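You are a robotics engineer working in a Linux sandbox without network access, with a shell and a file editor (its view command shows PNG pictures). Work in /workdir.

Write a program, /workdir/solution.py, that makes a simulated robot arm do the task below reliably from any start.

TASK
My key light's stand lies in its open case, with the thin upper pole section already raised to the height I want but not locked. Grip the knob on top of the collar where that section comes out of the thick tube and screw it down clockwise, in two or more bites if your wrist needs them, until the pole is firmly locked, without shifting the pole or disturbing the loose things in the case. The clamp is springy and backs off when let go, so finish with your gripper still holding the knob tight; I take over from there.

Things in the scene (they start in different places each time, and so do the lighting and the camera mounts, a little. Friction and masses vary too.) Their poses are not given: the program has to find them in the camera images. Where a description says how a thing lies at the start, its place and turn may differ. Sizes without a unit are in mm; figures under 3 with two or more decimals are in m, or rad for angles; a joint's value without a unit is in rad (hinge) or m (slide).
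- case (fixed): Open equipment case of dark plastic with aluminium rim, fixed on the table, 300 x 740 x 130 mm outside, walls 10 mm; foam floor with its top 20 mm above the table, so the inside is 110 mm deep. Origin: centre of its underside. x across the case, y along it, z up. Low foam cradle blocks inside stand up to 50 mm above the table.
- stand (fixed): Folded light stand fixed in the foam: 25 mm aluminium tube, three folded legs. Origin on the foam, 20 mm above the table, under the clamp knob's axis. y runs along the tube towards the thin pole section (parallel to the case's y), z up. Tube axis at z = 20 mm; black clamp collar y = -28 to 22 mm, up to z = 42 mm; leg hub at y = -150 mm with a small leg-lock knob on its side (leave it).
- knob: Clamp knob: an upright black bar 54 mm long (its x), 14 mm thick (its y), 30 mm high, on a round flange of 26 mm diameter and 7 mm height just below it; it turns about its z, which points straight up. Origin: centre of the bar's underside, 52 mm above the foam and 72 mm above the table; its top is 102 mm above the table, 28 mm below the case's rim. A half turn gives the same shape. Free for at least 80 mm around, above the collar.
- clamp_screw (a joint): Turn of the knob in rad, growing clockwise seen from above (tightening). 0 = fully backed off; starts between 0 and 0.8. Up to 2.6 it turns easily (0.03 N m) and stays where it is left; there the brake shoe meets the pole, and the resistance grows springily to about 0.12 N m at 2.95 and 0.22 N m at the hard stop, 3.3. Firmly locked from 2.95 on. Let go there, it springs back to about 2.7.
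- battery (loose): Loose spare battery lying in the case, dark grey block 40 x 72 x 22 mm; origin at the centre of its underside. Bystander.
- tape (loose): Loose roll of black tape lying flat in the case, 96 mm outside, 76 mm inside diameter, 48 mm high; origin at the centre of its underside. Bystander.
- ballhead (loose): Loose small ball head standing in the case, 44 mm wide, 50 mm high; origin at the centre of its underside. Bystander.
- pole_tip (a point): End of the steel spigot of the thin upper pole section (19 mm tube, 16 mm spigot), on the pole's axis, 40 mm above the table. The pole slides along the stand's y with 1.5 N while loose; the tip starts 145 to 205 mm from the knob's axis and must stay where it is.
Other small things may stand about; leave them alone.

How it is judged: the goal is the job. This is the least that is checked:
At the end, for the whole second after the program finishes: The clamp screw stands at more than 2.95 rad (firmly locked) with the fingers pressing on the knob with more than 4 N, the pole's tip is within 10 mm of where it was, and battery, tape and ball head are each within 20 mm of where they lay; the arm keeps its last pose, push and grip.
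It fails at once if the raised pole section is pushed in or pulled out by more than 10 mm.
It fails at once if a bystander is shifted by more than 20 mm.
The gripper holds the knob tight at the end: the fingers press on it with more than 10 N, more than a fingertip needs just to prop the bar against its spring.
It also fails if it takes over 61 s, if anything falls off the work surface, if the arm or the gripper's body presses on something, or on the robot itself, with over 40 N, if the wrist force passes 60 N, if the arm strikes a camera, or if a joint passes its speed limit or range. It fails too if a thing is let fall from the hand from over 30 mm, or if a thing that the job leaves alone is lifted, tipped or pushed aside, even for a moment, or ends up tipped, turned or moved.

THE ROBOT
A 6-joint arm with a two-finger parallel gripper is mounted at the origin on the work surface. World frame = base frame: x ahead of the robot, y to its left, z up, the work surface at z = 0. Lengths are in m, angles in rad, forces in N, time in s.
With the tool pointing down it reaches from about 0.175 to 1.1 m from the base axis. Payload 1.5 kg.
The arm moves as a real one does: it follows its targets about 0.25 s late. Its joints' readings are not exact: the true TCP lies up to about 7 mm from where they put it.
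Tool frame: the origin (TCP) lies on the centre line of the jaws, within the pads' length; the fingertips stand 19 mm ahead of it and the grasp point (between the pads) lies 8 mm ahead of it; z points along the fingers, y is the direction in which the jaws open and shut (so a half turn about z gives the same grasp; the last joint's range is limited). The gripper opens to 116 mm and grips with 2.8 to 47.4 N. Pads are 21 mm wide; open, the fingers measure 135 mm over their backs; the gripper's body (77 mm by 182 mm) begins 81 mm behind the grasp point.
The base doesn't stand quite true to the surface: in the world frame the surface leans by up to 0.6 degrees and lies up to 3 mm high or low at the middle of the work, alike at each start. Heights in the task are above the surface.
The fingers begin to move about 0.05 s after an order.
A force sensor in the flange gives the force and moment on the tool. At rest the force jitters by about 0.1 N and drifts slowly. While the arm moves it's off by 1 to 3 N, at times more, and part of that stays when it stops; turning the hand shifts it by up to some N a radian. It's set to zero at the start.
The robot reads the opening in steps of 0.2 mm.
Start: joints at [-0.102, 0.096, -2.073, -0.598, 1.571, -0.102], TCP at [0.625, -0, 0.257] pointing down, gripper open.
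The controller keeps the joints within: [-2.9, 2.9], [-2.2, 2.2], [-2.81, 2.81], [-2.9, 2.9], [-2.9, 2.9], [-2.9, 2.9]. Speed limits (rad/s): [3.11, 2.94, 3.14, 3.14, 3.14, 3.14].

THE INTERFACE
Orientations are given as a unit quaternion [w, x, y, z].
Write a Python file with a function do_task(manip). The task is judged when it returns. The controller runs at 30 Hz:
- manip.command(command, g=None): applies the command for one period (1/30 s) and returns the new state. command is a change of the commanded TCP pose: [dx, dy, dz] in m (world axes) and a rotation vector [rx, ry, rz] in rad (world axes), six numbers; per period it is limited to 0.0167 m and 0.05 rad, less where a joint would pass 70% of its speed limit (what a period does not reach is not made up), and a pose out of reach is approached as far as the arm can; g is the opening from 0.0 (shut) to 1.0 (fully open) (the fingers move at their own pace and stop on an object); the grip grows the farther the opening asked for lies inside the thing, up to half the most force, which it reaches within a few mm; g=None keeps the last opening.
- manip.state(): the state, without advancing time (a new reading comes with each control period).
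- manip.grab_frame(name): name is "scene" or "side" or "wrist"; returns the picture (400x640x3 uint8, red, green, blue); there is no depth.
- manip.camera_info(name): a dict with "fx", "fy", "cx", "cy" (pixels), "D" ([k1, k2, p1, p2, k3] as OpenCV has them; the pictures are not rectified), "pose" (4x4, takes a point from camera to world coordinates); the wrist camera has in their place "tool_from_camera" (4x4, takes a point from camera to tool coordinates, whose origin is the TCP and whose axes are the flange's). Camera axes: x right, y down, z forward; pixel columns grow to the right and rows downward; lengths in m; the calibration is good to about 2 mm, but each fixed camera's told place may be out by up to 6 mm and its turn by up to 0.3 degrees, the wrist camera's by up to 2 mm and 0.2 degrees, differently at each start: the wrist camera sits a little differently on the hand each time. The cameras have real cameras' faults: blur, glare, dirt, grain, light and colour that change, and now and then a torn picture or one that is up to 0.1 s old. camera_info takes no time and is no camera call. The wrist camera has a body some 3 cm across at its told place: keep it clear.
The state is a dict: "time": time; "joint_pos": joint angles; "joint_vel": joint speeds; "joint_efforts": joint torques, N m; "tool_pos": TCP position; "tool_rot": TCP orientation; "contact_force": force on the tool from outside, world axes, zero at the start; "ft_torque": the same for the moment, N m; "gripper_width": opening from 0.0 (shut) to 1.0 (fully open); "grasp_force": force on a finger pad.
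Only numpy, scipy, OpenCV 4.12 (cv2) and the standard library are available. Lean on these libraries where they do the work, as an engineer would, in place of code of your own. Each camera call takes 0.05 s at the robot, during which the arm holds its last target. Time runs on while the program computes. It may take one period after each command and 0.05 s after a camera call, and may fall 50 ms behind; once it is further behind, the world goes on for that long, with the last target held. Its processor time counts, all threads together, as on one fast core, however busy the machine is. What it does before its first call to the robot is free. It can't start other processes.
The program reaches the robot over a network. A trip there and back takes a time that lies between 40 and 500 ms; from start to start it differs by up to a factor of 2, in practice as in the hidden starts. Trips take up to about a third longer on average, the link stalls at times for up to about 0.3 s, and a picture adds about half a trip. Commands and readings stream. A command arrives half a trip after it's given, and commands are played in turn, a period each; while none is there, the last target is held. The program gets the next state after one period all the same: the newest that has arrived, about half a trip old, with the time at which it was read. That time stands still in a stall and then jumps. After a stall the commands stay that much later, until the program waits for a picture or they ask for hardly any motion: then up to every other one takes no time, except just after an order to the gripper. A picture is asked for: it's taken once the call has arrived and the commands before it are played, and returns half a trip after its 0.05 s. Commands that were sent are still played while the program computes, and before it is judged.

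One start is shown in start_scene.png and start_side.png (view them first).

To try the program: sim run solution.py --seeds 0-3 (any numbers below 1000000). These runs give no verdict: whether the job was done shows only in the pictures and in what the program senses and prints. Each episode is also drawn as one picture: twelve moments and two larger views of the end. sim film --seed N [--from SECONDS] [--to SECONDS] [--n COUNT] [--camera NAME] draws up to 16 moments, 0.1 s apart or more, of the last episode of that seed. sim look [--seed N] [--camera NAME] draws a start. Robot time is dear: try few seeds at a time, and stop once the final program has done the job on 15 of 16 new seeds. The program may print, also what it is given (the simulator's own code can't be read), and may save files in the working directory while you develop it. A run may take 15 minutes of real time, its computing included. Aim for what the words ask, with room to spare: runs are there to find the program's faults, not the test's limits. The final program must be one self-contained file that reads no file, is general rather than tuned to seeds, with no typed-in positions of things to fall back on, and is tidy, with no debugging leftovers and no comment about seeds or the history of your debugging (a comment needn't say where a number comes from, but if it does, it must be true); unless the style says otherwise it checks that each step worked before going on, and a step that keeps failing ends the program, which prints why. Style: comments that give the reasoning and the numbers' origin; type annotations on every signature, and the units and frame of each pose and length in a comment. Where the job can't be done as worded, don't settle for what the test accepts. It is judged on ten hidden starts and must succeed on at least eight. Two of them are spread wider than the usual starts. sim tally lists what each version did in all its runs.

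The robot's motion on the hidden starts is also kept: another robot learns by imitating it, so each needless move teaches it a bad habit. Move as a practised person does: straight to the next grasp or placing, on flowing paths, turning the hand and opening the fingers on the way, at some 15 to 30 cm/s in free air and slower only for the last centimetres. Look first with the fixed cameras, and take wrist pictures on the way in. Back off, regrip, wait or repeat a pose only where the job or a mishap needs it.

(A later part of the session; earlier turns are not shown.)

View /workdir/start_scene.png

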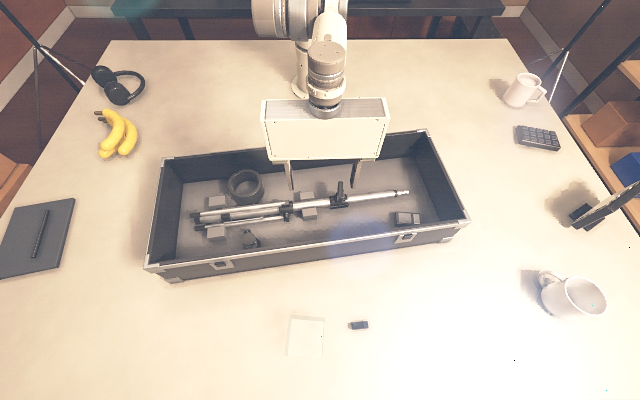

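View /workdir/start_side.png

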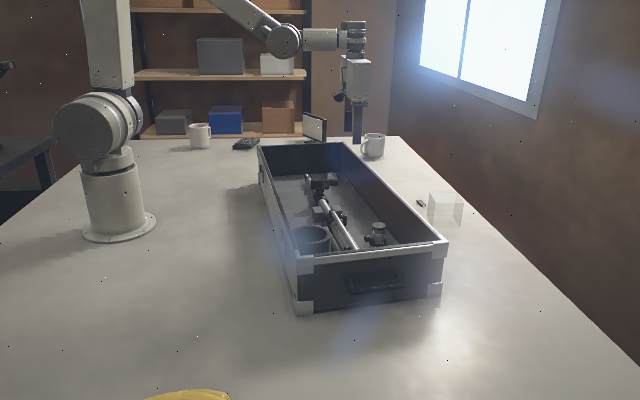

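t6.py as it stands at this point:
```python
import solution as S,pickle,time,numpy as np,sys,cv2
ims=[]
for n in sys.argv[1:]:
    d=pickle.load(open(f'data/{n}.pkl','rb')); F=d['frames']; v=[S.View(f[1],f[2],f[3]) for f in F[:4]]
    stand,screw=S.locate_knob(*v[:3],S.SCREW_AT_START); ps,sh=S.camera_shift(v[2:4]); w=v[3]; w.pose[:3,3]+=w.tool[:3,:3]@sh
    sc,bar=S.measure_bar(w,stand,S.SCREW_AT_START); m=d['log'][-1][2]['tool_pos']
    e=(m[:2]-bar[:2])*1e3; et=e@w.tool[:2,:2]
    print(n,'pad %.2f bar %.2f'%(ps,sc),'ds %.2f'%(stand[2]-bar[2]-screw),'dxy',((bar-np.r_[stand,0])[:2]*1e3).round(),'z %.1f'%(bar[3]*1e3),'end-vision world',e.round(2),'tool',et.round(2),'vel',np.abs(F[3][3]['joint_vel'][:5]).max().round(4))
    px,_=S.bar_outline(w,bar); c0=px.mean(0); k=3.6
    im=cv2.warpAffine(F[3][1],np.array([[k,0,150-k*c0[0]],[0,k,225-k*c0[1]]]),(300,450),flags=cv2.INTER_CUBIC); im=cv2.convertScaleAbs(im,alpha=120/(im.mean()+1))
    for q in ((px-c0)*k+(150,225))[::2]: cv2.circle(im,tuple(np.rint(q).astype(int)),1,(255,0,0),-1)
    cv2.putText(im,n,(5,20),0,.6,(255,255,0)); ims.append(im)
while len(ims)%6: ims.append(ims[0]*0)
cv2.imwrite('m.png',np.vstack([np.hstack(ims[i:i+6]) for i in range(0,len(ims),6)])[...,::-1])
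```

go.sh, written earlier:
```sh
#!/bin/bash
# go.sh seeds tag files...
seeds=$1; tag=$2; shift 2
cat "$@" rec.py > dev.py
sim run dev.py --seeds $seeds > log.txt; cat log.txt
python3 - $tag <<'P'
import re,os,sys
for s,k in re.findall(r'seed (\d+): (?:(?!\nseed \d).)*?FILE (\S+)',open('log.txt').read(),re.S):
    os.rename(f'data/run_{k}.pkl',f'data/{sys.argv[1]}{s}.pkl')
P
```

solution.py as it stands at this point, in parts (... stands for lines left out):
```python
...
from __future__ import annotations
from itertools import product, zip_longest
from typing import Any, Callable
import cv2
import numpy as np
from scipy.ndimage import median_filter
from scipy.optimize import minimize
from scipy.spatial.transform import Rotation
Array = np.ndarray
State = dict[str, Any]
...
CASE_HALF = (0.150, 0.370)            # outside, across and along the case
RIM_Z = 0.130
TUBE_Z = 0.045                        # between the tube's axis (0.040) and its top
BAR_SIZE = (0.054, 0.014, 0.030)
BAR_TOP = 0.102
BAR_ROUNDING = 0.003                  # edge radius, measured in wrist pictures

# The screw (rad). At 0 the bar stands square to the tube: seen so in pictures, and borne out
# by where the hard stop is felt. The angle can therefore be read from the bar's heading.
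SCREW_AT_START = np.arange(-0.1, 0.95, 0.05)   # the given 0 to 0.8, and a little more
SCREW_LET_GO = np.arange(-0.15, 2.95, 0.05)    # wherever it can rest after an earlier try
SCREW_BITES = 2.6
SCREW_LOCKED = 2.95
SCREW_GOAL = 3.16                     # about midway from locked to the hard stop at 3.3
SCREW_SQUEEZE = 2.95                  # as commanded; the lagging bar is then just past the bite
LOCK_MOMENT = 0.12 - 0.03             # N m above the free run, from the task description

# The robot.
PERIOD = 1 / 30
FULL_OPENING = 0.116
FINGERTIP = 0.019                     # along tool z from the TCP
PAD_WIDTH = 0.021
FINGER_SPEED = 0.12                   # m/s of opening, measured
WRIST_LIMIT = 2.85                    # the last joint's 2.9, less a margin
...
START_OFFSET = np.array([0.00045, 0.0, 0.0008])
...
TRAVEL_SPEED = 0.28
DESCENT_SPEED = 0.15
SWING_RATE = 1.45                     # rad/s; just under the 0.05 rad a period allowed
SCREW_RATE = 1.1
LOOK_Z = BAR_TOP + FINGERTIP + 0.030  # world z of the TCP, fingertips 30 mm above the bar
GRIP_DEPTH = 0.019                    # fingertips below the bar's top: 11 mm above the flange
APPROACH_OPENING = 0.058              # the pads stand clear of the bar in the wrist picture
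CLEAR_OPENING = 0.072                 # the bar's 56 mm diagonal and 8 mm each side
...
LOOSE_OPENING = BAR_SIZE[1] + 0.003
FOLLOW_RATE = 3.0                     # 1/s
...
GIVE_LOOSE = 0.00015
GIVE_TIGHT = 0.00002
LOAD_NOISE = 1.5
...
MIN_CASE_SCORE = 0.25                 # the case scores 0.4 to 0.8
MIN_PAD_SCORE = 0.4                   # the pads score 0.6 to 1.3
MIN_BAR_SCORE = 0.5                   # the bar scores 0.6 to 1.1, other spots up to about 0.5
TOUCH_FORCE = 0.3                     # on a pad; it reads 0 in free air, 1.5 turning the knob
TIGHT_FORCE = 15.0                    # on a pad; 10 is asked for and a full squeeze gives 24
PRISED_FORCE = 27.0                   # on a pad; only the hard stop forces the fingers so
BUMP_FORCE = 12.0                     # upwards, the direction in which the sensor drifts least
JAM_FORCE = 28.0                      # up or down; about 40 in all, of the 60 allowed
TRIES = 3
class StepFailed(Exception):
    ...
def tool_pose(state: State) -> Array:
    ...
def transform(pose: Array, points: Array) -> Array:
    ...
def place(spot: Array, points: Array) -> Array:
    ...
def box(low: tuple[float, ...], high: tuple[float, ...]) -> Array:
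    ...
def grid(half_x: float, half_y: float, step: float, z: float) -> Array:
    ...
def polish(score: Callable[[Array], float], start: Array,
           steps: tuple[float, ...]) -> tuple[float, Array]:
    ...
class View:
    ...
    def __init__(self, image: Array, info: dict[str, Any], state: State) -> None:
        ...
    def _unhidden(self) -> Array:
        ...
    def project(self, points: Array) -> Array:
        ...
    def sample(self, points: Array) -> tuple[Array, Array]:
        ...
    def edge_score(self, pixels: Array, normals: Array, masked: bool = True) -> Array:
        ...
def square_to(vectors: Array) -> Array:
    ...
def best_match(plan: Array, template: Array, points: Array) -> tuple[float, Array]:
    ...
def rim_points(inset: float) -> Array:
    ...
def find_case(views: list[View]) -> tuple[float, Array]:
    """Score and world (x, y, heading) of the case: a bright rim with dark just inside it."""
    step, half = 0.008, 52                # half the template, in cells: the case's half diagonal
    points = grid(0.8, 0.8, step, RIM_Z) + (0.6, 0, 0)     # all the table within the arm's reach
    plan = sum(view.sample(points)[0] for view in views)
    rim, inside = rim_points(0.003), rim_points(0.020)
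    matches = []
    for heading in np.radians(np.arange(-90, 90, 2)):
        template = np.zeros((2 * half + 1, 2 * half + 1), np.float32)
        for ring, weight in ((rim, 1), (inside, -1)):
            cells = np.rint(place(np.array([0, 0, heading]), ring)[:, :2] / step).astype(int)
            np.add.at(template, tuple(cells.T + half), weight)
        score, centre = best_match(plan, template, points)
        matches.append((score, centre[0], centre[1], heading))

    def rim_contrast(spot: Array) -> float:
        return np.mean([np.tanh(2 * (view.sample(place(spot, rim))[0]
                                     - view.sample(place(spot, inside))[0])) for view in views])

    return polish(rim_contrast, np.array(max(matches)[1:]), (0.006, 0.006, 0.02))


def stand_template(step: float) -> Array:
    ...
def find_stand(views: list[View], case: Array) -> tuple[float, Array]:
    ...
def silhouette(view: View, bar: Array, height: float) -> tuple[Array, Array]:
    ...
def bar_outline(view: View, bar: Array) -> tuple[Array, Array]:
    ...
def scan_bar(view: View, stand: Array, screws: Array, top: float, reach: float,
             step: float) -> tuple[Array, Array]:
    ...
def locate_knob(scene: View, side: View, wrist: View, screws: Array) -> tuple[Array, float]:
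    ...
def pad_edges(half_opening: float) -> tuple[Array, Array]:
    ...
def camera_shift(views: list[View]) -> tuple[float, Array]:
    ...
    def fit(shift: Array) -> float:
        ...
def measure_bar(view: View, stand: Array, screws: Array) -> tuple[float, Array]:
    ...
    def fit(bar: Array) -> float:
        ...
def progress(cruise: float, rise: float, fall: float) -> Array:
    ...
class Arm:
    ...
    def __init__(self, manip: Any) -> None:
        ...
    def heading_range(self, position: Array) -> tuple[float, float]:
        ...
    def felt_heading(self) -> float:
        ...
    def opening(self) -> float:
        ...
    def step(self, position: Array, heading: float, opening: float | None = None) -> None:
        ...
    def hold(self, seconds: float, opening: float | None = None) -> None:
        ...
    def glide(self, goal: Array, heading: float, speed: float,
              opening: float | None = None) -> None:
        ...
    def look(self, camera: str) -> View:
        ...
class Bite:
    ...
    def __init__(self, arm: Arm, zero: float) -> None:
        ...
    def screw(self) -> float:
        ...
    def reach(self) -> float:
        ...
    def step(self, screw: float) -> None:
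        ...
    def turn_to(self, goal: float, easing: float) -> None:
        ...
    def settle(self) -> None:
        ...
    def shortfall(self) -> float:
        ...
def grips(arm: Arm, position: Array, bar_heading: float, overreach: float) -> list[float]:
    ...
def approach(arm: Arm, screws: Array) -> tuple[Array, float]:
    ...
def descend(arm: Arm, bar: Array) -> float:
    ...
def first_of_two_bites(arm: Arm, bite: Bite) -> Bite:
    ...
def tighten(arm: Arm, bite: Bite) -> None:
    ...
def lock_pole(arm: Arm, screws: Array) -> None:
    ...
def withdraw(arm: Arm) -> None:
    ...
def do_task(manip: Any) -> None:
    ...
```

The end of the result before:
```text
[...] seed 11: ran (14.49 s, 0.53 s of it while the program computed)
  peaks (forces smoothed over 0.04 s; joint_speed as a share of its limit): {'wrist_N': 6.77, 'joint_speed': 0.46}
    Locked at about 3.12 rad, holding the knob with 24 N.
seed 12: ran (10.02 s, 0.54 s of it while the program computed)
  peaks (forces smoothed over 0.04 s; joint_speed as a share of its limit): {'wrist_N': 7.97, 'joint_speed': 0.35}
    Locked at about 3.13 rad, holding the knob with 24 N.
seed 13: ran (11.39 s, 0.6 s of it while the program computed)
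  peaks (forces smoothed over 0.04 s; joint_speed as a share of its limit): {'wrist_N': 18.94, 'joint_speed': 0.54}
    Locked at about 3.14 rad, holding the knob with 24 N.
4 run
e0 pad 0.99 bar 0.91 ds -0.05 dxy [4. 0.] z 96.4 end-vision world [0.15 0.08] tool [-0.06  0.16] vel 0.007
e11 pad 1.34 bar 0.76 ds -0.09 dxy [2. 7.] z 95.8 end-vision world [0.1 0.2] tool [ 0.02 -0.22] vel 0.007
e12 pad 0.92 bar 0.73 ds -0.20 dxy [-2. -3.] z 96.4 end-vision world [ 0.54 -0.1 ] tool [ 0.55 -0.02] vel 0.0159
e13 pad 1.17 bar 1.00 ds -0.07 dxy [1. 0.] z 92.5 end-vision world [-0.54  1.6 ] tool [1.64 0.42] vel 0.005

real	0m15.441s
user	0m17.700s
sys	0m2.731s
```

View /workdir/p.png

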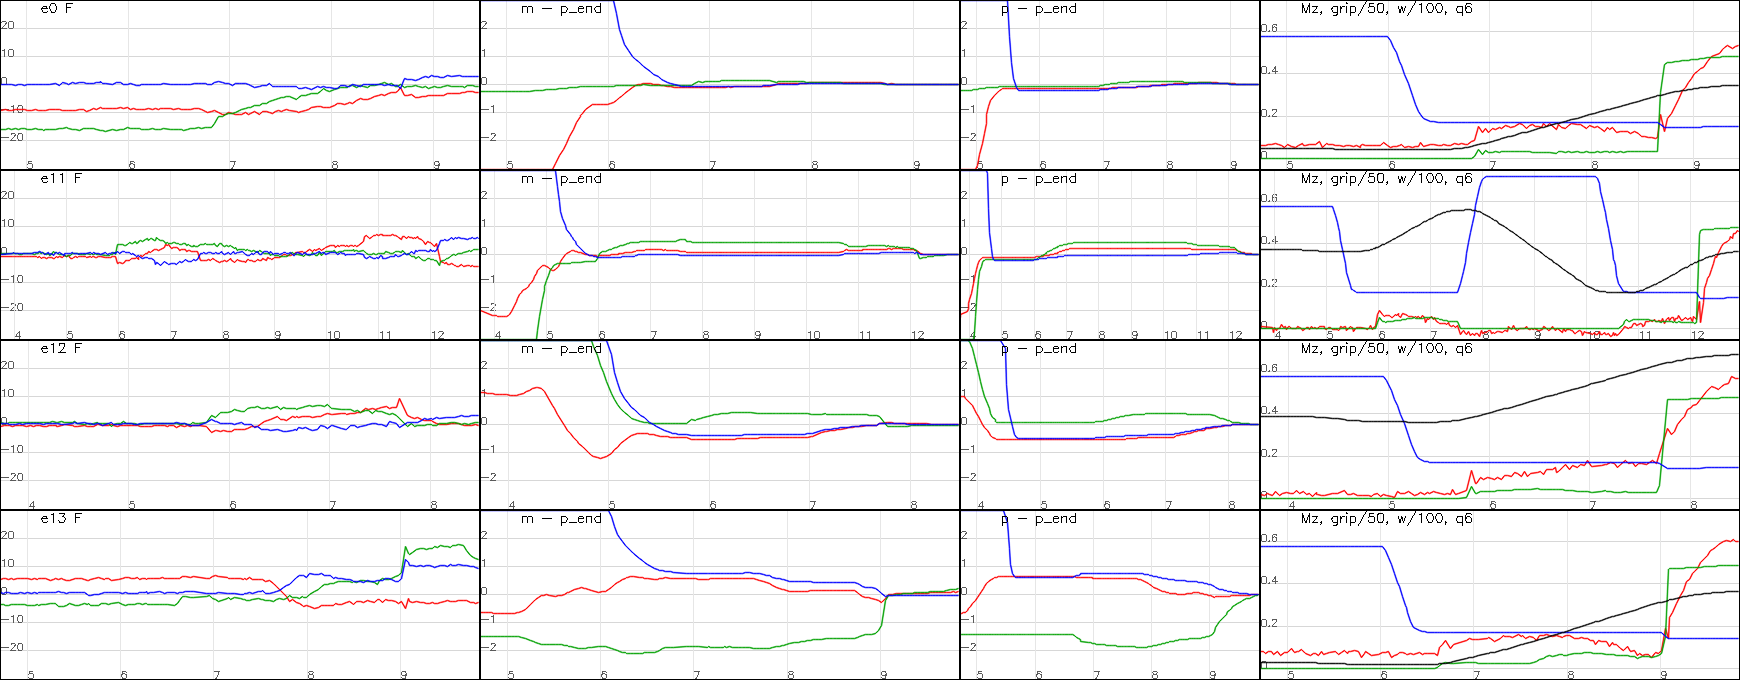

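```bash
cd /workdir; python3 - <<'E'
s=open('solution.py').read()
s=s.replace("SCREW_GOAL = 3.16                     # about midway from locked to the hard stop at 3.3","SCREW_GOAL = 3.2                      # of the hand; the loaded bar trails it by up to 0.06")
s=s.replace("SCREW_SQUEEZE = 2.95 ","SCREW_SQUEEZE = 2.97 ")
open('solution.py','w').write(s)
E
i=0; for e in "0.003,0" "-0.003,0" "0,0.003" "-0.002,-0.002"; do seed=$((14+i)); cat > ov.py <<E
_mb=measure_bar
def measure_bar(*a):
    s,b=_mb(*a); return s,b+($e,0,0)
E
./go.sh $seed f solution.py ov.py | grep -v "FILE\|drawn\|printed\|run$"; i=$((i+1)); done; python3 plot.py f14 f15 f16 f17; mv m.png p.png; python3 t6.py f14 f15 f16 f17
```

View /workdir/p.png

```text
seed 14: ran (10.57 s, 0.49 s of it while the program computed)
  peaks (forces smoothed over 0.04 s; joint_speed as a share of its limit): {'wrist_N': 20.0, 'joint_speed': 0.49}
    Locked at about 3.17 rad, holding the knob with 24 N.
seed 15: ran (10.98 s, 0.5 s of it while the program computed)
  peaks (forces smoothed over 0.04 s; joint_speed as a share of its limit): {'wrist_N': 22.75, 'joint_speed': 0.45}
    Locked at about 3.16 rad, holding the knob with 25 N.
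seed 16: ran (13.92 s, 0.57 s of it while the program computed)
  peaks (forces smoothed over 0.04 s; joint_speed as a share of its limit): {'wrist_N': 35.55, 'joint_speed': 0.46}
    Locked at about 3.19 rad, holding the knob with 24 N.
seed 17: ran (9.8 s, 0.63 s of it while the program computed)
  peaks (forces smoothed over 0.04 s; joint_speed as a share of its limit): {'wrist_N': 26.97, 'joint_speed': 0.35}
    Locked at about 3.15 rad, holding the knob with 25 N.
f14 pad 0.90 bar 0.86 ds 0.01 dxy [-1. -2.] z 96.0 end-vision world [-0.32  0.45] tool [0.55 0.01] vel 0.0057
f15 pad 1.17 bar 0.79 ds 0.04 dxy [ 1. -1.] z 93.3 end-vision world [-2.02  0.37] tool [ 1.63 -1.25] vel 0.011
f16 pad 1.12 bar 0.87 ds 0.00 dxy [-3. -2.] z 96.3 end-vision world [0.28 0.95] tool [ 0.09 -0.99] vel 0.0101
f17 pad 1.24 bar 0.99 ds 0.05 dxy [-4.  0.] z 96.9 end-vision world [-1.85 -0.23] tool [-1.75  0.63] vel 0.0155
```

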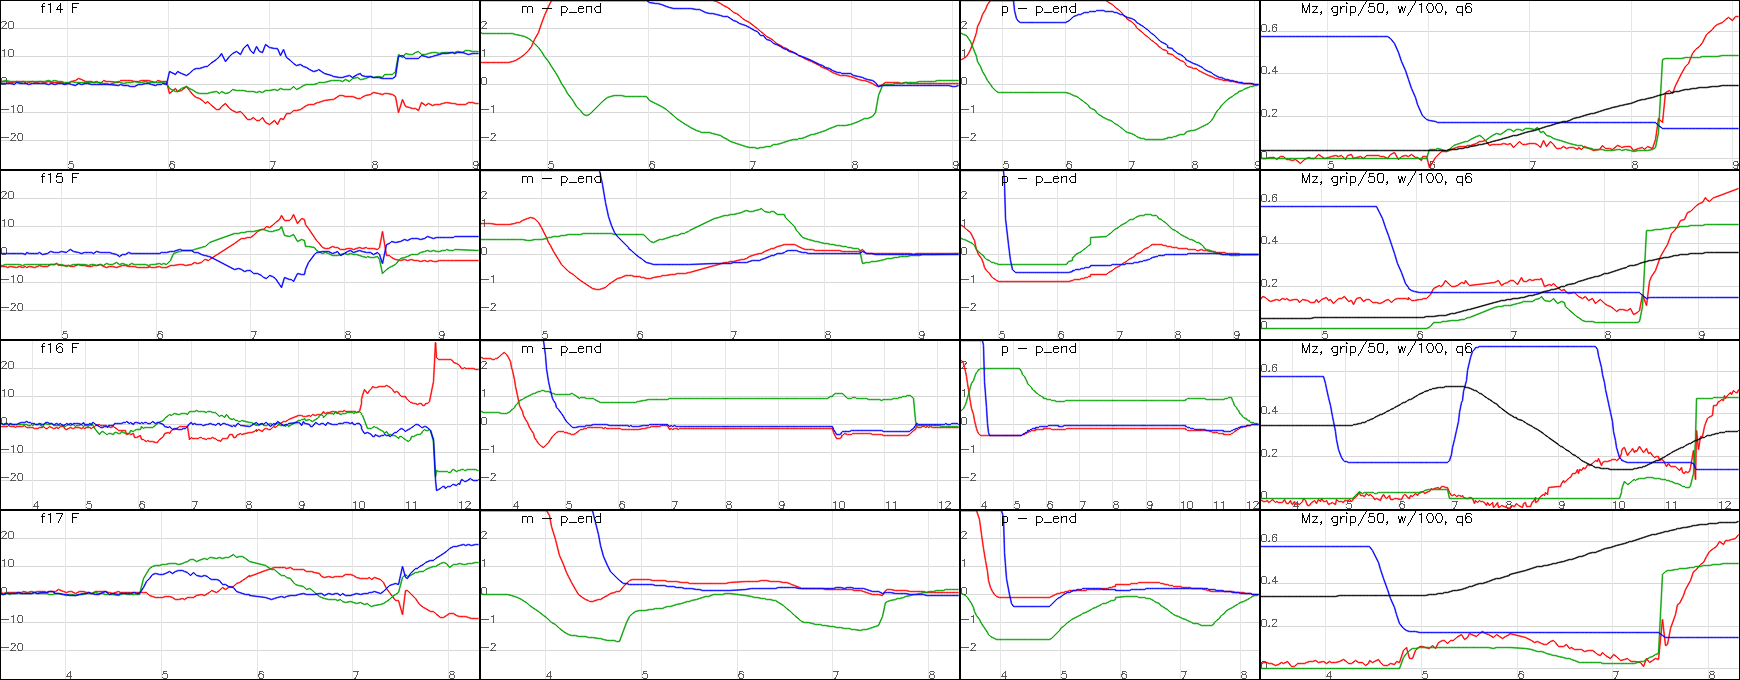

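```bash
cd /workdir; sed -i 's/points = grid(0.8, 0.8, step, RIM_Z) + (0.6, 0, 0)     # all/points = grid(0.8, 0.9, step, RIM_Z) + (0.6, 0, 0)     # all/' solution.py; cat > ov.py <<E
_mb=measure_bar; _n=[0]
def measure_bar(*a):
    s,b=_mb(*a); _n[0]+=1
    return s,b+((-0.007,0,0,0) if _n[0]==1 else 0)
E
./go.sh 18,19 g solution.py ov.py | grep -v "FILE\|drawn\|printed\|run$"; cat solution.py
```

```text
seed 18: stopped at 6.97 s: the force at the wrist passed 60 N (6.97 s, 0.47 s of it while the program computed)
  peaks (forces smoothed over 0.04 s; joint_speed as a share of its limit): {'wrist_N': 60.46, 'joint_speed': 0.43}
seed 19: stopped at 6.67 s: the force at the wrist passed 60 N (6.67 s, 0.44 s of it while the program computed)
  peaks (forces smoothed over 0.04 s; joint_speed as a share of its limit): {'wrist_N': 60.24, 'joint_speed': 0.35}
"""Lock the light stand's pole by screwing its clamp knob down, and keep holding it.

1. Find the case, the stand in it and the knob's bar from where the arm starts.
2. Swing to just above the bar, with the wrist wound back far enough for the whole turn
   if its range allows, and measure the bar against the finger pads in a wrist picture.
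3. Run the knob down in a loose grip (two bites if the wrist needs them), squeeze as the
   brake shoe bites, and confirm the lock from the moment felt at the flange.

Units are m, rad, N, N m and s. The world frame is the robot's base frame. A heading is a
turn about world z, anticlockwise seen from above, so tightening lowers it.
"""
from __future__ import annotations

from itertools import product, zip_longest
from typing import Any, Callable

import cv2
import numpy as np
from scipy.ndimage import median_filter
from scipy.optimize import minimize
from scipy.spatial.transform import Rotation

Array = np.ndarray
State = dict[str, Any]

# The things, from the task description (m; heights above the table).
CASE_HALF = (0.150, 0.370)            # outside, across and along the case
RIM_Z = 0.130
TUBE_Z = 0.045                        # between the tube's axis (0.040) and its top
BAR_SIZE = (0.054, 0.014, 0.030)
BAR_TOP = 0.102
BAR_ROUNDING = 0.003                  # edge radius, measured in wrist pictures

# The screw (rad). At 0 the bar stands square to the tube: seen so in pictures, and borne out
# by where the hard stop is felt. The angle can therefore be read from the bar's heading.
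SCREW_AT_START = np.arange(-0.1, 0.95, 0.05)   # the given 0 to 0.8, and a little more
SCREW_LET_GO = np.arange(-0.15, 2.95, 0.05)    # wherever it can rest after an earlier try
SCREW_BITES = 2.6
SCREW_LOCKED = 2.95
SCREW_GOAL = 3.2                      # of the hand; the loaded bar trails it by up to 0.06
SCREW_SQUEEZE = 2.97                  # as commanded; the lagging bar is then just past the bite
LOCK_MOMENT = 0.12 - 0.03             # N m above the free run, from the task description

# The robot.
PERIOD = 1 / 30
FULL_OPENING = 0.116
FINGERTIP = 0.019                     # along tool z from the TCP
PAD_WIDTH = 0.021
FINGER_SPEED = 0.12                   # m/s of opening, measured
WRIST_LIMIT = 2.85                    # the last joint's 2.9, less a margin
# Measured: a settled TCP reads the first reading plus all commands, plus this (world, m).
START_OFFSET = np.array([0.00045, 0.0, 0.0008])

# The motion.
TRAVEL_SPEED = 0.28
DESCENT_SPEED = 0.15
SWING_RATE = 1.45                     # rad/s; just under the 0.05 rad a period allowed
SCREW_RATE = 1.1
LOOK_Z = BAR_TOP + FINGERTIP + 0.030  # world z of the TCP, fingertips 30 mm above the bar
GRIP_DEPTH = 0.019                    # fingertips below the bar's top: 11 mm above the flange
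APPROACH_OPENING = 0.058              # the pads stand clear of the bar in the wrist picture
CLEAR_OPENING = 0.072                 # the bar's 56 mm diagonal and 8 mm each side
# The arm is stiff (measured: 7 N/mm sideways, some 50 N/mm radially) and its big joints stick
# on small corrections, so a tight grip 1 mm off the knob's axis jams within a quarter turn.
# With 3 mm of play the pads' edges still drive the bar, while the hand finds the true axis.
LOOSE_OPENING = BAR_SIZE[1] + 0.003
FOLLOW_RATE = 3.0                     # 1/s
# Speed of giving way per newton (m/s/N). The arm answers some 0.6 s late: a loose grip's play
# takes up the overshoot, while a tight grip has none and must give way gently.
GIVE_LOOSE = 0.00015
GIVE_TIGHT = 0.00002
LOAD_NOISE = 1.5

# The checks.
MIN_CASE_SCORE = 0.25                 # the case scores 0.4 to 0.8
MIN_PAD_SCORE = 0.4                   # the pads score 0.6 to 1.3
MIN_BAR_SCORE = 0.5                   # the bar scores 0.6 to 1.1, other spots up to about 0.5
TOUCH_FORCE = 0.3                     # on a pad; it reads 0 in free air, 1.5 turning the knob
TIGHT_FORCE = 15.0                    # on a pad; 10 is asked for and a full squeeze gives 24
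PRISED_FORCE = 27.0                   # on a pad; only the hard stop forces the fingers so
BUMP_FORCE = 12.0                     # upwards, the direction in which the sensor drifts least
JAM_FORCE = 28.0                      # up or down; about 40 in all, of the 60 allowed
TRIES = 3


class StepFailed(Exception):
    """A step did not work; the message says why."""


# ---------------------------------------------------------------- geometry

def tool_pose(state: State) -> Array:
    """4x4, tool frame to world frame (m)."""
    pose = np.eye(4)
    pose[:3, :3] = Rotation.from_quat(state["tool_rot"], scalar_first=True).as_matrix()
    pose[:3, 3] = state["tool_pos"]
    return pose


def transform(pose: Array, points: Array) -> Array:
    """Apply a 4x4 pose to (..., 3) points (m)."""
    return points @ pose[:3, :3].T + pose[:3, 3]


def place(spot: Array, points: Array) -> Array:
    """World points (m) of (..., 3) points on a thing at spot = world (x, y, heading)."""
    c, s = np.cos(spot[2]), np.sin(spot[2])
    return points @ np.array([[c, s, 0], [-s, c, 0], [0, 0, 1]]) + (spot[0], spot[1], 0)


def box(low: tuple[float, ...], high: tuple[float, ...]) -> Array:
    """The eight corners of a box, in the frame and unit of its bounds."""
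    return np.array(list(product(*zip(low, high))))


def grid(half_x: float, half_y: float, step: float, z: float) -> Array:
    """(rows along x, columns along y, 3) points of a level grid about the origin (m)."""
    nx, ny = round(half_x / step), round(half_y / step)
    x, y = np.mgrid[-nx:nx + 1, -ny:ny + 1] * step
    return np.stack([x, y, np.full_like(x, z)], axis=-1)


def polish(score: Callable[[Array], float], start: Array,
           steps: tuple[float, ...]) -> tuple[float, Array]:
    """Climb to the nearest peak of score: (its height, its place). steps set each axis' scale."""
    n = len(start)
    result = minimize(lambda u: -score(start + u * steps), np.zeros(n), method="Nelder-Mead",
                      options={"initial_simplex": np.eye(n + 1, n, -1), "xatol": 0.03,
                               "fatol": 1e-3})
    return -result.fun, start + result.x * steps


# ---------------------------------------------------------------- pictures

class View:
    """One picture, with the camera's pose and the hand's when it was taken."""

    def __init__(self, image: Array, info: dict[str, Any], state: State) -> None:
        self.info = info
        self.tool = tool_pose(state)
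        self.half_opening = state["gripper_width"] * FULL_OPENING / 2
        # 4x4, camera frame to world frame (m).
        self.pose = info["pose"] if "pose" in info else self.tool @ info["tool_from_camera"]
        # Both forms of the picture give contrast as a ratio, so the light's level drops out;
        # the 12 grey levels added keep the grain in black areas from counting as contrast.
        grey = cv2.cvtColor(image, cv2.COLOR_RGB2GRAY).astype(np.float32)
        grey = cv2.GaussianBlur(grey, (0, 0), 0.7)
        self.shade = np.log(grey + 12)    # for areas; the logarithm would displace edges
        relief = grey / (cv2.GaussianBlur(grey, (0, 0), 8) + 12)
        self.slope = np.dstack([cv2.Sobel(relief, -1, dx, 1 - dx, ksize=1) for dx in (1, 0)])
        self.clear = self._unhidden()

    def _unhidden(self) -> Array:
        """1 where the picture shows the scene, 0 where the gripper is in the way."""
        clear = np.ones_like(self.shade)
        finger = box((-0.012, self.half_opening - 0.002, -0.073),
                     (0.012, self.half_opening + 0.013, 0.021))         # tool frame
        parts = [finger, finger * (1, -1, 1)]
        if "pose" in self.info:
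            parts.append(box((-0.039, -0.091, -0.170), (0.039, 0.091, -0.073)))
        else:
            clear[330:] = 0               # the gripper's body fills the wrist picture's foot
        for part in parts:
            corners = self.project(transform(self.tool, part)).astype(np.int32)
            cv2.fillConvexPoly(clear, cv2.convexHull(corners), 0)
        return clear

    def project(self, points: Array) -> Array:
        """Pixels (..., 2) of world points (m). These lenses have radial distortion only."""
        # cv2.projectPoints also works out Jacobians, which is too slow for whole plan views.
        local = (points - self.pose[:3, 3]) @ self.pose[:3, :3]
        xy = local[..., :2] / np.maximum(local[..., 2:], 0.01)
        r2 = np.minimum(np.sum(xy ** 2, axis=-1, keepdims=True), 4.0)
        k1, k2, _, _, k3 = self.info["D"]
        xy = xy * (1 + r2 * (k1 + r2 * (k2 + r2 * k3)))
        focal, centre = (self.info["fx"], self.info["fy"]), (self.info["cx"], self.info["cy"])
        return (xy * focal + centre).astype(np.float32)

    def sample(self, points: Array) -> tuple[Array, Array]:
        """Shade and visibility at a list or grid of world points (m)."""
        pixels = self.project(points).reshape(-1, points.shape[-2], 2)
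        shade = cv2.remap(self.shade, pixels, None, cv2.INTER_LINEAR,
                          borderMode=cv2.BORDER_REPLICATE)
        return shade, cv2.remap(self.clear, pixels, None, cv2.INTER_NEAREST)

    def edge_score(self, pixels: Array, normals: Array, masked: bool = True) -> Array:
        """How well each outline in pixels (outlines, points, 2) lies on edges; 0 is chance.

        Glossy black can be lighter or darker than what is behind it, so either sign counts.
        Contrast along the outline is taken off, which cancels grain and crossing edges.
        """
        pixels = pixels.reshape(-1, len(normals), 2)
        slope = cv2.remap(self.slope, pixels, None, cv2.INTER_LINEAR)
        across = np.abs(slope[..., 0] * normals[:, 0] + slope[..., 1] * normals[:, 1])
        along = np.abs(slope[..., 0] * normals[:, 1] - slope[..., 1] * normals[:, 0])
        score = np.log((0.1 + across) / (0.1 + along))     # so no one highlight dominates
        if masked:
            score *= cv2.remap(self.clear, pixels, None, cv2.INTER_NEAREST)
        return score.mean(axis=1)


def square_to(vectors: Array) -> Array:
    """Unit vectors at right angles to (n, 2) pixel vectors."""
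    turned = vectors[:, ::-1] * (1, -1)
    return (turned / np.linalg.norm(turned, axis=1, keepdims=True)).astype(np.float32)


def best_match(plan: Array, template: Array, points: Array) -> tuple[float, Array]:
    """Best score of a template on a plan view of points, and the point under its centre."""
    _, score, _, (column, row) = cv2.minMaxLoc(cv2.matchTemplate(plan, template, cv2.TM_CCORR))
    return score, points[row + template.shape[0] // 2, column + template.shape[1] // 2]


def rim_points(inset: float) -> Array:
    """Points round the case at rim height, inset from its outside (m, case frame)."""
    x, y = CASE_HALF[0] - inset, CASE_HALF[1] - inset
    sides = [(side * x, t, RIM_Z) for side in (-1, 1) for t in np.linspace(-0.34, 0.34, 60)]
    ends = [(t, end * y, RIM_Z) for end in (-1, 1) for t in np.linspace(-0.12, 0.12, 25)]
    return np.array(sides + ends)


def find_case(views: list[View]) -> tuple[float, Array]:
    """Score and world (x, y, heading) of the case: a bright rim with dark just inside it."""
    step, half = 0.008, 52                # half the template, in cells: the case's half diagonal
    points = grid(0.8, 0.9, step, RIM_Z) + (0.6, 0, 0)     # all the table within the arm's reach
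    plan = sum(view.sample(points)[0] for view in views)
    rim, inside = rim_points(0.003), rim_points(0.020)
    matches = []
    for heading in np.radians(np.arange(-90, 90, 2)):
        template = np.zeros((2 * half + 1, 2 * half + 1), np.float32)
        for ring, weight in ((rim, 1), (inside, -1)):
            cells = np.rint(place(np.array([0, 0, heading]), ring)[:, :2] / step).astype(int)
            np.add.at(template, tuple(cells.T + half), weight)
        score, centre = best_match(plan, template, points)
        matches.append((score, centre[0], centre[1], heading))

    def rim_contrast(spot: Array) -> float:
        return np.mean([np.tanh(2 * (view.sample(place(spot, rim))[0]
                                     - view.sample(place(spot, inside))[0])) for view in views])

    return polish(rim_contrast, np.array(max(matches)[1:]), (0.006, 0.006, 0.02))


def stand_template(step: float) -> Array:
    """Light and dark of the stand seen from above, about the knob's axis (stand frame, m)."""
    points = grid(0.05, 0.36, step, 0.0)
    x, y = np.abs(points[..., 0]), points[..., 1]
    template = np.zeros(x.shape, np.float32)
    template[(x < 0.009) & (y > -0.130) & (y < 0.100)] = 1.0      # tube and pole
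    template[(x < 0.012) & (y > -0.350) & (y < -0.170)] = 0.5     # folded legs
    template[(x < 0.017) & (y > -0.028) & (y < 0.022)] = -1.5     # collar
    template[(x < 0.020) & (y > -0.165) & (y < -0.130)] = -1.5    # leg hub
    template = cv2.GaussianBlur(template, (0, 0), 1)
    template -= cv2.GaussianBlur(template, (0, 0), 0.015 / step, borderType=cv2.BORDER_CONSTANT)
    return template / np.abs(template).sum()


def find_stand(views: list[View], case: Array) -> tuple[float, Array]:
    """Score and world (x, y, heading) of the stand, with its pole towards the case's +y."""
    step = 0.002
    # Legs (0.39 behind the knob) and pole (up to 0.205 ahead) fit between the end walls only
    # with the knob 0.03 to 0.155 ahead of the case's centre; the search is a little wider.
    points = place(case, grid(0.05 + 0.07, 0.36 + 0.09, step, TUBE_Z) + (0, 0.08, 0))
    plan, seen = 0.0, 0.0
    for view in views:
        shade, clear = view.sample(points)
        around = (cv2.GaussianBlur(shade * clear, (0, 0), 8)
                  / (cv2.GaussianBlur(clear, (0, 0), 8) + 1e-3))
        plan, seen = plan + np.tanh(3 * (shade - around)) * clear, seen + clear
    score, centre = best_match(plan / np.maximum(seen, 1), stand_template(step), points)
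    return score, np.array([centre[0], centre[1], case[2]])


def silhouette(view: View, bar: Array, height: float) -> tuple[Array, Array]:
    """Pixels and normals round the top height (m) of the bar at world (x, y, heading, top's z)."""
    # A rounded box is a smaller sharp one grown by the rounding, and so is its silhouette.
    x, y = BAR_SIZE[0] / 2 - BAR_ROUNDING, BAR_SIZE[1] / 2 - BAR_ROUNDING
    corners = place(bar, box((-x, -y, bar[3] - height + BAR_ROUNDING),
                             (x, y, bar[3] - BAR_ROUNDING)))
    pixels = view.project(corners)
    growth = BAR_ROUNDING * view.info["fx"] / ((corners - view.pose[:3, 3]) @ view.pose[:3, 2])
< truncated lines 286-364 >
..., key=fit)
              for z in (-0.002, 0.001, 0.003)]
    return max((polish(fit, start, (0.0005, 0.0005, 0.001)) for start in starts),
               key=lambda result: result[0])


def measure_bar(view: View, stand: Array, screws: Array) -> tuple[float, Array]:
    """From close by: score and world (x, y, heading, top's z) of the bar, near the stand at
    world (x, y, heading) and one of the screw angles (rad)."""

    def fit(bar: Array) -> float:
        # A weak pull to the expected place keeps out look-alikes such as the cradle blocks.
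        astray = np.linalg.norm(bar[[0, 1, 3]] - (stand[0], stand[1], BAR_TOP))
        return view.edge_score(*bar_outline(view, bar))[0] - (astray / 0.05) ** 2

    # The arm's and the table's errors leave the bar's height open by 10 mm, which would put
    # this slanting view 3 mm out. So the height is fitted too, from the bar's apparent size.
    results = []
    for top in (BAR_TOP - 0.007, BAR_TOP, BAR_TOP + 0.007):
        scores, points = scan_bar(view, stand, screws, top, 0.016, 0.001)
        start = np.insert(points[scores.argmax()], 2, stand[2] - screws[scores.argmax()])
        results.append(polish(fit, start, (0.0007, 0.0007, 0.02, 0.002)))
    return max(results, key=lambda result: result[0])


# ---------------------------------------------------------------- the arm

def progress(cruise: float, rise: float, fall: float) -> Array:
    """Share of a move done after each period. cruise (s) is what it would take at full speed;
    the speed eases in over rise and out over fall (s)."""
    n = int(np.ceil(max(cruise + (rise + fall) / 2, rise + fall) / PERIOD))
    t = (np.arange(n) + 0.5) * PERIOD
    speed = (np.sin(np.pi / 2 * np.minimum(t / rise, 1))
             * np.sin(np.pi / 2 * np.minimum(t[::-1] / fall, 1))) ** 2
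    return np.cumsum(speed) / speed.sum()


class Arm:
    """The arm with its tool pointing down: a commanded TCP position (world, m) and heading."""

    def __init__(self, manip: Any) -> None:
        self.manip = manip
        self.state: State = manip.state()
        self.position = self.state["tool_pos"] + START_OFFSET
        x_axis = tool_pose(self.state)[:, 0]
        self.heading = float(np.arctan2(x_axis[1], x_axis[0]))
        # With the tool down, heading + last joint - first joint is constant; and the TCP runs
        # at a fixed distance (m) beside the vertical plane that the first joint turns.
        joints, (x, y) = self.state["joint_pos"], self.position[:2]
        self._wrist_sum = self.heading + joints[5] - joints[0]
        self._beside = y * np.cos(joints[0]) - x * np.sin(joints[0])

    def heading_range(self, position: Array) -> tuple[float, float]:
        """Lowest and highest heading (rad) the wrist allows at a world TCP position (m)."""
        x, y = position[:2]
        middle = self._wrist_sum + np.arctan2(y, x) - np.arcsin(self._beside / np.hypot(x, y))
        return middle - WRIST_LIMIT, middle + WRIST_LIMIT

    def felt_heading(self) -> float:
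        """The hand's heading (rad, not wrapped) in the newest reading."""
        joints = self.state["joint_pos"]
        return self._wrist_sum + joints[0] - joints[5]

    def opening(self) -> float:
        """Distance between the pads (m) in the newest reading."""
        return self.state["gripper_width"] * FULL_OPENING

    def step(self, position: Array, heading: float, opening: float | None = None) -> None:
        """One period towards a world position (m) and heading; opening in m, None to keep it."""
        command = [*(position - self.position), 0.0, 0.0, heading - self.heading]
        share = None if opening is None else opening / FULL_OPENING
        self.state = self.manip.command(command, share)
        self.position, self.heading = position, heading

    def hold(self, seconds: float, opening: float | None = None) -> None:
        """Keep the commanded pose while the arm catches up or the fingers go to opening (m)."""
        for _ in range(round(seconds / PERIOD)):
            self.step(self.position, self.heading, opening)

    def glide(self, goal: Array, heading: float, speed: float,
              opening: float | None = None) -> None:
        """Move through free air to a world TCP position (m) and heading at up to speed (m/s).

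        Any change of height ends 0.25 s after the rest, so the path curves into the vertical:
        it clears the case's rim and the bar, and the hand has settled sideways on arrival.
        """
        start, first = self.position, self.heading
        travel, turn = goal - start, heading - first
        cruise = max(np.linalg.norm(travel) / speed, abs(turn) / SWING_RATE)
        level = progress(cruise, 0.3, 0.4)
        upright = progress(cruise + 0.25, 0.3, 0.4) if abs(travel[2]) > 0.001 else level
        for u, w in zip_longest(level, upright, fillvalue=1.0):
            self.step(start + travel * (u, u, w), first + u * turn, opening)
            if travel[2] < 0 and self.state["contact_force"][2] > BUMP_FORCE:
                raise StepFailed("the hand came down on something")

    def look(self, camera: str) -> View:
        """Take a picture with the named camera."""
        image = self.manip.grab_frame(camera)
        self.state = self.manip.state()
        return View(image, self.manip.camera_info(camera), self.state)


class Bite:
    """One hold on the bar: close loosely round it, turn it, and note what is felt."""

    def __init__(self, arm: Arm, zero: float) -> None:
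        """zero is the hand's heading (rad) at which, in this hold, the screw stands at 0."""
        self.arm, self.zero = arm, zero
        self.touched = False
        self.screws: list[float] = []     # felt angle (rad) and moment (N m), period by period
        self.moments: list[float] = []
        arm.hold((arm.opening() - LOOSE_OPENING) / FINGER_SPEED, LOOSE_OPENING)
        self.rest = arm.state["contact_force"][2]

    def screw(self) -> float:
        """The screw angle (rad) that the hand has been told to take."""
        return self.zero - self.arm.heading

    def reach(self) -> float:
        """The screw angle (rad) at which the wrist runs out."""
        return self.zero - self.arm.heading_range(self.arm.position)[0]

    def step(self, screw: float) -> None:
        """One period towards a screw angle (rad), going along with the knob's true axis."""
        arm, position = self.arm, self.arm.position
        squeezing = screw > SCREW_SQUEEZE
        # The level forces drift by up to 10 N a radian as the hand turns (measured) and are not
        # used. But the wrist tips under a radial load, so the pads then pull up or down about
        # as hard, down if the knob pushes the hand outwards; and that reading holds steady.
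        radial_load = self.rest - arm.state["contact_force"][2]
        if abs(radial_load) > JAM_FORCE:
            arm.hold(0.2, CLEAR_OPENING)
            raise StepFailed("the knob jammed in the fingers")
        if arm.state["grasp_force"] > TOUCH_FORCE:
            self.touched = True
            # Sideways the knob springs the arm towards its axis, so the target need only follow
            # the TCP. Radially the arm hardly gives, and the load has to steer.
            excess = radial_load - np.clip(radial_load, -LOAD_NOISE, LOAD_NOISE)
            outwards = position * (1, 1, 0) / np.hypot(*position[:2])
            give = GIVE_TIGHT if squeezing else GIVE_LOOSE
            position = position + PERIOD * (FOLLOW_RATE * (arm.state["tool_pos"] - position)
                                            + give * excess * outwards)
        arm.step(position, self.zero - screw, 0.0 if squeezing else LOOSE_OPENING)
        # With play between the pads the bar trails the hand, lying from corner to corner.
        trail = max(arm.opening() - BAR_SIZE[1], 0.0) / PAD_WIDTH
        self.screws.append(self.zero - arm.felt_heading() - trail)
        self.moments.append(arm.state["ft_torque"][2])

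    def turn_to(self, goal: float, easing: float) -> None:
        """Turn to a screw angle (rad), slowing over the last easing (s); stop at the hard stop."""
        first = self.screw()
        for u in progress((goal - first) / SCREW_RATE, 0.4, easing):
            self.step(first + u * (goal - first))
            if self.arm.state["grasp_force"] > PRISED_FORCE:
                return

    def settle(self) -> None:
        """Wait, for 2 s at most, until the readings show that the hand has arrived."""
        for _ in range(60):
            self.step(self.screw())
            if abs(self.arm.felt_heading() - self.arm.heading) < 0.015:
                return

    def shortfall(self) -> float:
        """How much further (rad) the screw must go to be surely locked; 0 or less if it is.

        The moment's size alone is not trusted: the sensor drifts, and the clamp measures
        several times stiffer than described. But the resistance cannot begin before the shoe
        bites, so having turned against it from bite to lock is proof enough.
        """
        screws = np.array(self.screws)
        moments = median_filter(self.moments, 5, mode="nearest")   # the squeeze gives a jolt
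        free_run = (screws > SCREW_BITES - 0.4) & (screws < max(SCREW_BITES, screws[0] + 0.05))
        rise = moments - np.median(moments[free_run] if free_run.any() else moments)
        against = 0.0
        if rise[-5:].mean() > LOCK_MOMENT:
            against = screws[-1] - screws[rise < LOCK_MOMENT / 2][-1]
        return SCREW_LOCKED - SCREW_BITES - against


# ---------------------------------------------------------------- the job

def grips(arm: Arm, position: Array, bar_heading: float, overreach: float) -> list[float]:
    """Headings (rad) square on the bar, nearest first, that are in the wrist's range at a world
    position (m) or up to overreach (rad) beyond its anticlockwise end."""
    lowest, highest = arm.heading_range(position)
    headings = [bar_heading + half_turns * np.pi for half_turns in range(-3, 4)]
    return sorted((h for h in headings if lowest < h < highest + overreach),
                  key=lambda h: abs(h - arm.heading))


def approach(arm: Arm, screws: Array) -> tuple[Array, float]:
    """Bring the open fingers above the bar, whose screw stands near one of the given angles.
    Returns the bar's world (x, y, heading, top's z) and the screw's angle (rad)."""
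    scene, side, first = arm.look("scene"), arm.look("side"), arm.look("wrist")
    stand, screw = locate_knob(scene, side, first, screws)
    above = np.array([stand[0], stand[1], LOOK_Z])
    lowest, highest = arm.heading_range(above)
    # Prefer a grip that leaves room for the whole turn and 0.1 rad for topping up: winding the
    # wrist back on the way is no more motion than doing so between two bites.
    options = grips(arm, above, stand[2] - screw, 0.05)
    heading = next((h for h in options if h - (SCREW_GOAL - screw) > lowest + 0.1), options[0])
    arm.glide(above, min(heading, highest), TRAVEL_SPEED, APPROACH_OPENING)
    arm.hold(0.3)                         # the arm lags, and a picture can be 0.1 s old

    # A picture can be torn or blurred, or the angle seen from afar wrong: then look once more.
    for angles in (screws[np.abs(screws - screw) < 0.36], screws):
        close = arm.look("wrist")
        pad_score, shift = camera_shift([first, close])
        if pad_score > MIN_PAD_SCORE:     # else the told place must do; the loose grip allows it
            close.pose[:3, 3] += close.tool[:3, :3] @ shift
        score, bar = measure_bar(close, stand, angles)
        if score > MIN_BAR_SCORE:
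            return bar, stand[2] - bar[2]
    raise StepFailed(f"the knob was not found under the hand (score {score:.2f})")


def descend(arm: Arm, bar: Array) -> float:
    """Lower the open fingers round the bar at world (x, y, heading, top's z). Returns the
    heading (rad) at which the hand is square on it."""
    grip = np.array([bar[0], bar[1], bar[3] - GRIP_DEPTH + FINGERTIP])
    # If the wrist stops just short of square, the closing pads nudge the bar the right way.
    square = grips(arm, grip, bar[2], 0.25)[0]
    heading = min(square, arm.heading_range(grip)[1])
    if abs(heading - arm.heading) > 0.8:  # too big a turn to make with the bar between the pads
        arm.glide(np.append(grip[:2], LOOK_Z), heading, TRAVEL_SPEED)
    arm.glide(grip, heading, DESCENT_SPEED)
    return square


def first_of_two_bites(arm: Arm, bite: Bite) -> Bite:
    """Turn half of what is left, let go, wind the wrist back half a turn and take a new hold."""
    bite.turn_to(min((bite.screw() + SCREW_GOAL) / 2, bite.reach()), 0.4)
    for _ in range(round(0.25 / PERIOD)):     # the hand lags its target, the fingers do not
        bite.step(bite.screw())
    if not bite.touched:
        raise StepFailed("the fingers did not feel the knob")
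    arm.hold(0.1, CLEAR_OPENING)
    # Wide open, the fingers swing round the bar where they are; nothing else stands that near.
    arm.glide(arm.position, arm.heading + np.pi, TRAVEL_SPEED)
    return Bite(arm, bite.zero + np.pi)


def tighten(arm: Arm, bite: Bite) -> None:
    """Turn home, squeezing on the way, and make sure that the pole is locked and the knob held."""
    goal = SCREW_GOAL
    for _ in range(TRIES):
        bite.turn_to(min(goal, bite.reach()), 1.2)
        bite.settle()
        if arm.opening() < BAR_SIZE[1] - 0.002 or arm.state["grasp_force"] < TIGHT_FORCE:
            raise StepFailed("the knob is not held tight")
        if arm.state["grasp_force"] > PRISED_FORCE or bite.shortfall() <= 0:
            return
        goal = bite.screw() + bite.shortfall() + 0.06
    raise StepFailed("the clamp's resistance did not build up")


def lock_pole(arm: Arm, screws: Array) -> None:
    """One try at the whole job, with the screw near one of the given angles (rad)."""
    bar, screw = approach(arm, screws)
    bite = Bite(arm, descend(arm, bar) + screw)
    if bite.reach() < SCREW_GOAL + 0.08:
        bite = first_of_two_bites(arm, bite)
    tighten(arm, bite)
    print(f"Locked at about {bite.screws[-1]:.2f} rad, "
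          f"holding the knob with {arm.state['grasp_force']:.0f} N.")


def withdraw(arm: Arm) -> None:
    """After a mishap, let go and rise to where the knob can be seen again."""
    if arm.position[2] < LOOK_Z - 0.001:
        arm.hold(0.7, CLEAR_OPENING)
        arm.glide(np.append(arm.position[:2], LOOK_Z), arm.heading, DESCENT_SPEED)
    arm.hold(0.4)


def do_task(manip: Any) -> None:
    """Lock the pole and return with the knob still held; print why if that fails."""
    arm = Arm(manip)
    for attempt in range(TRIES):
        try:
            if attempt:
                withdraw(arm)
            lock_pole(arm, SCREW_LET_GO if attempt else SCREW_AT_START)
            return
        except StepFailed as failure:
            print(f"Try {attempt + 1} of {TRIES} failed: {failure}.")
    print("Giving up: the pole is not known to be locked.")
```

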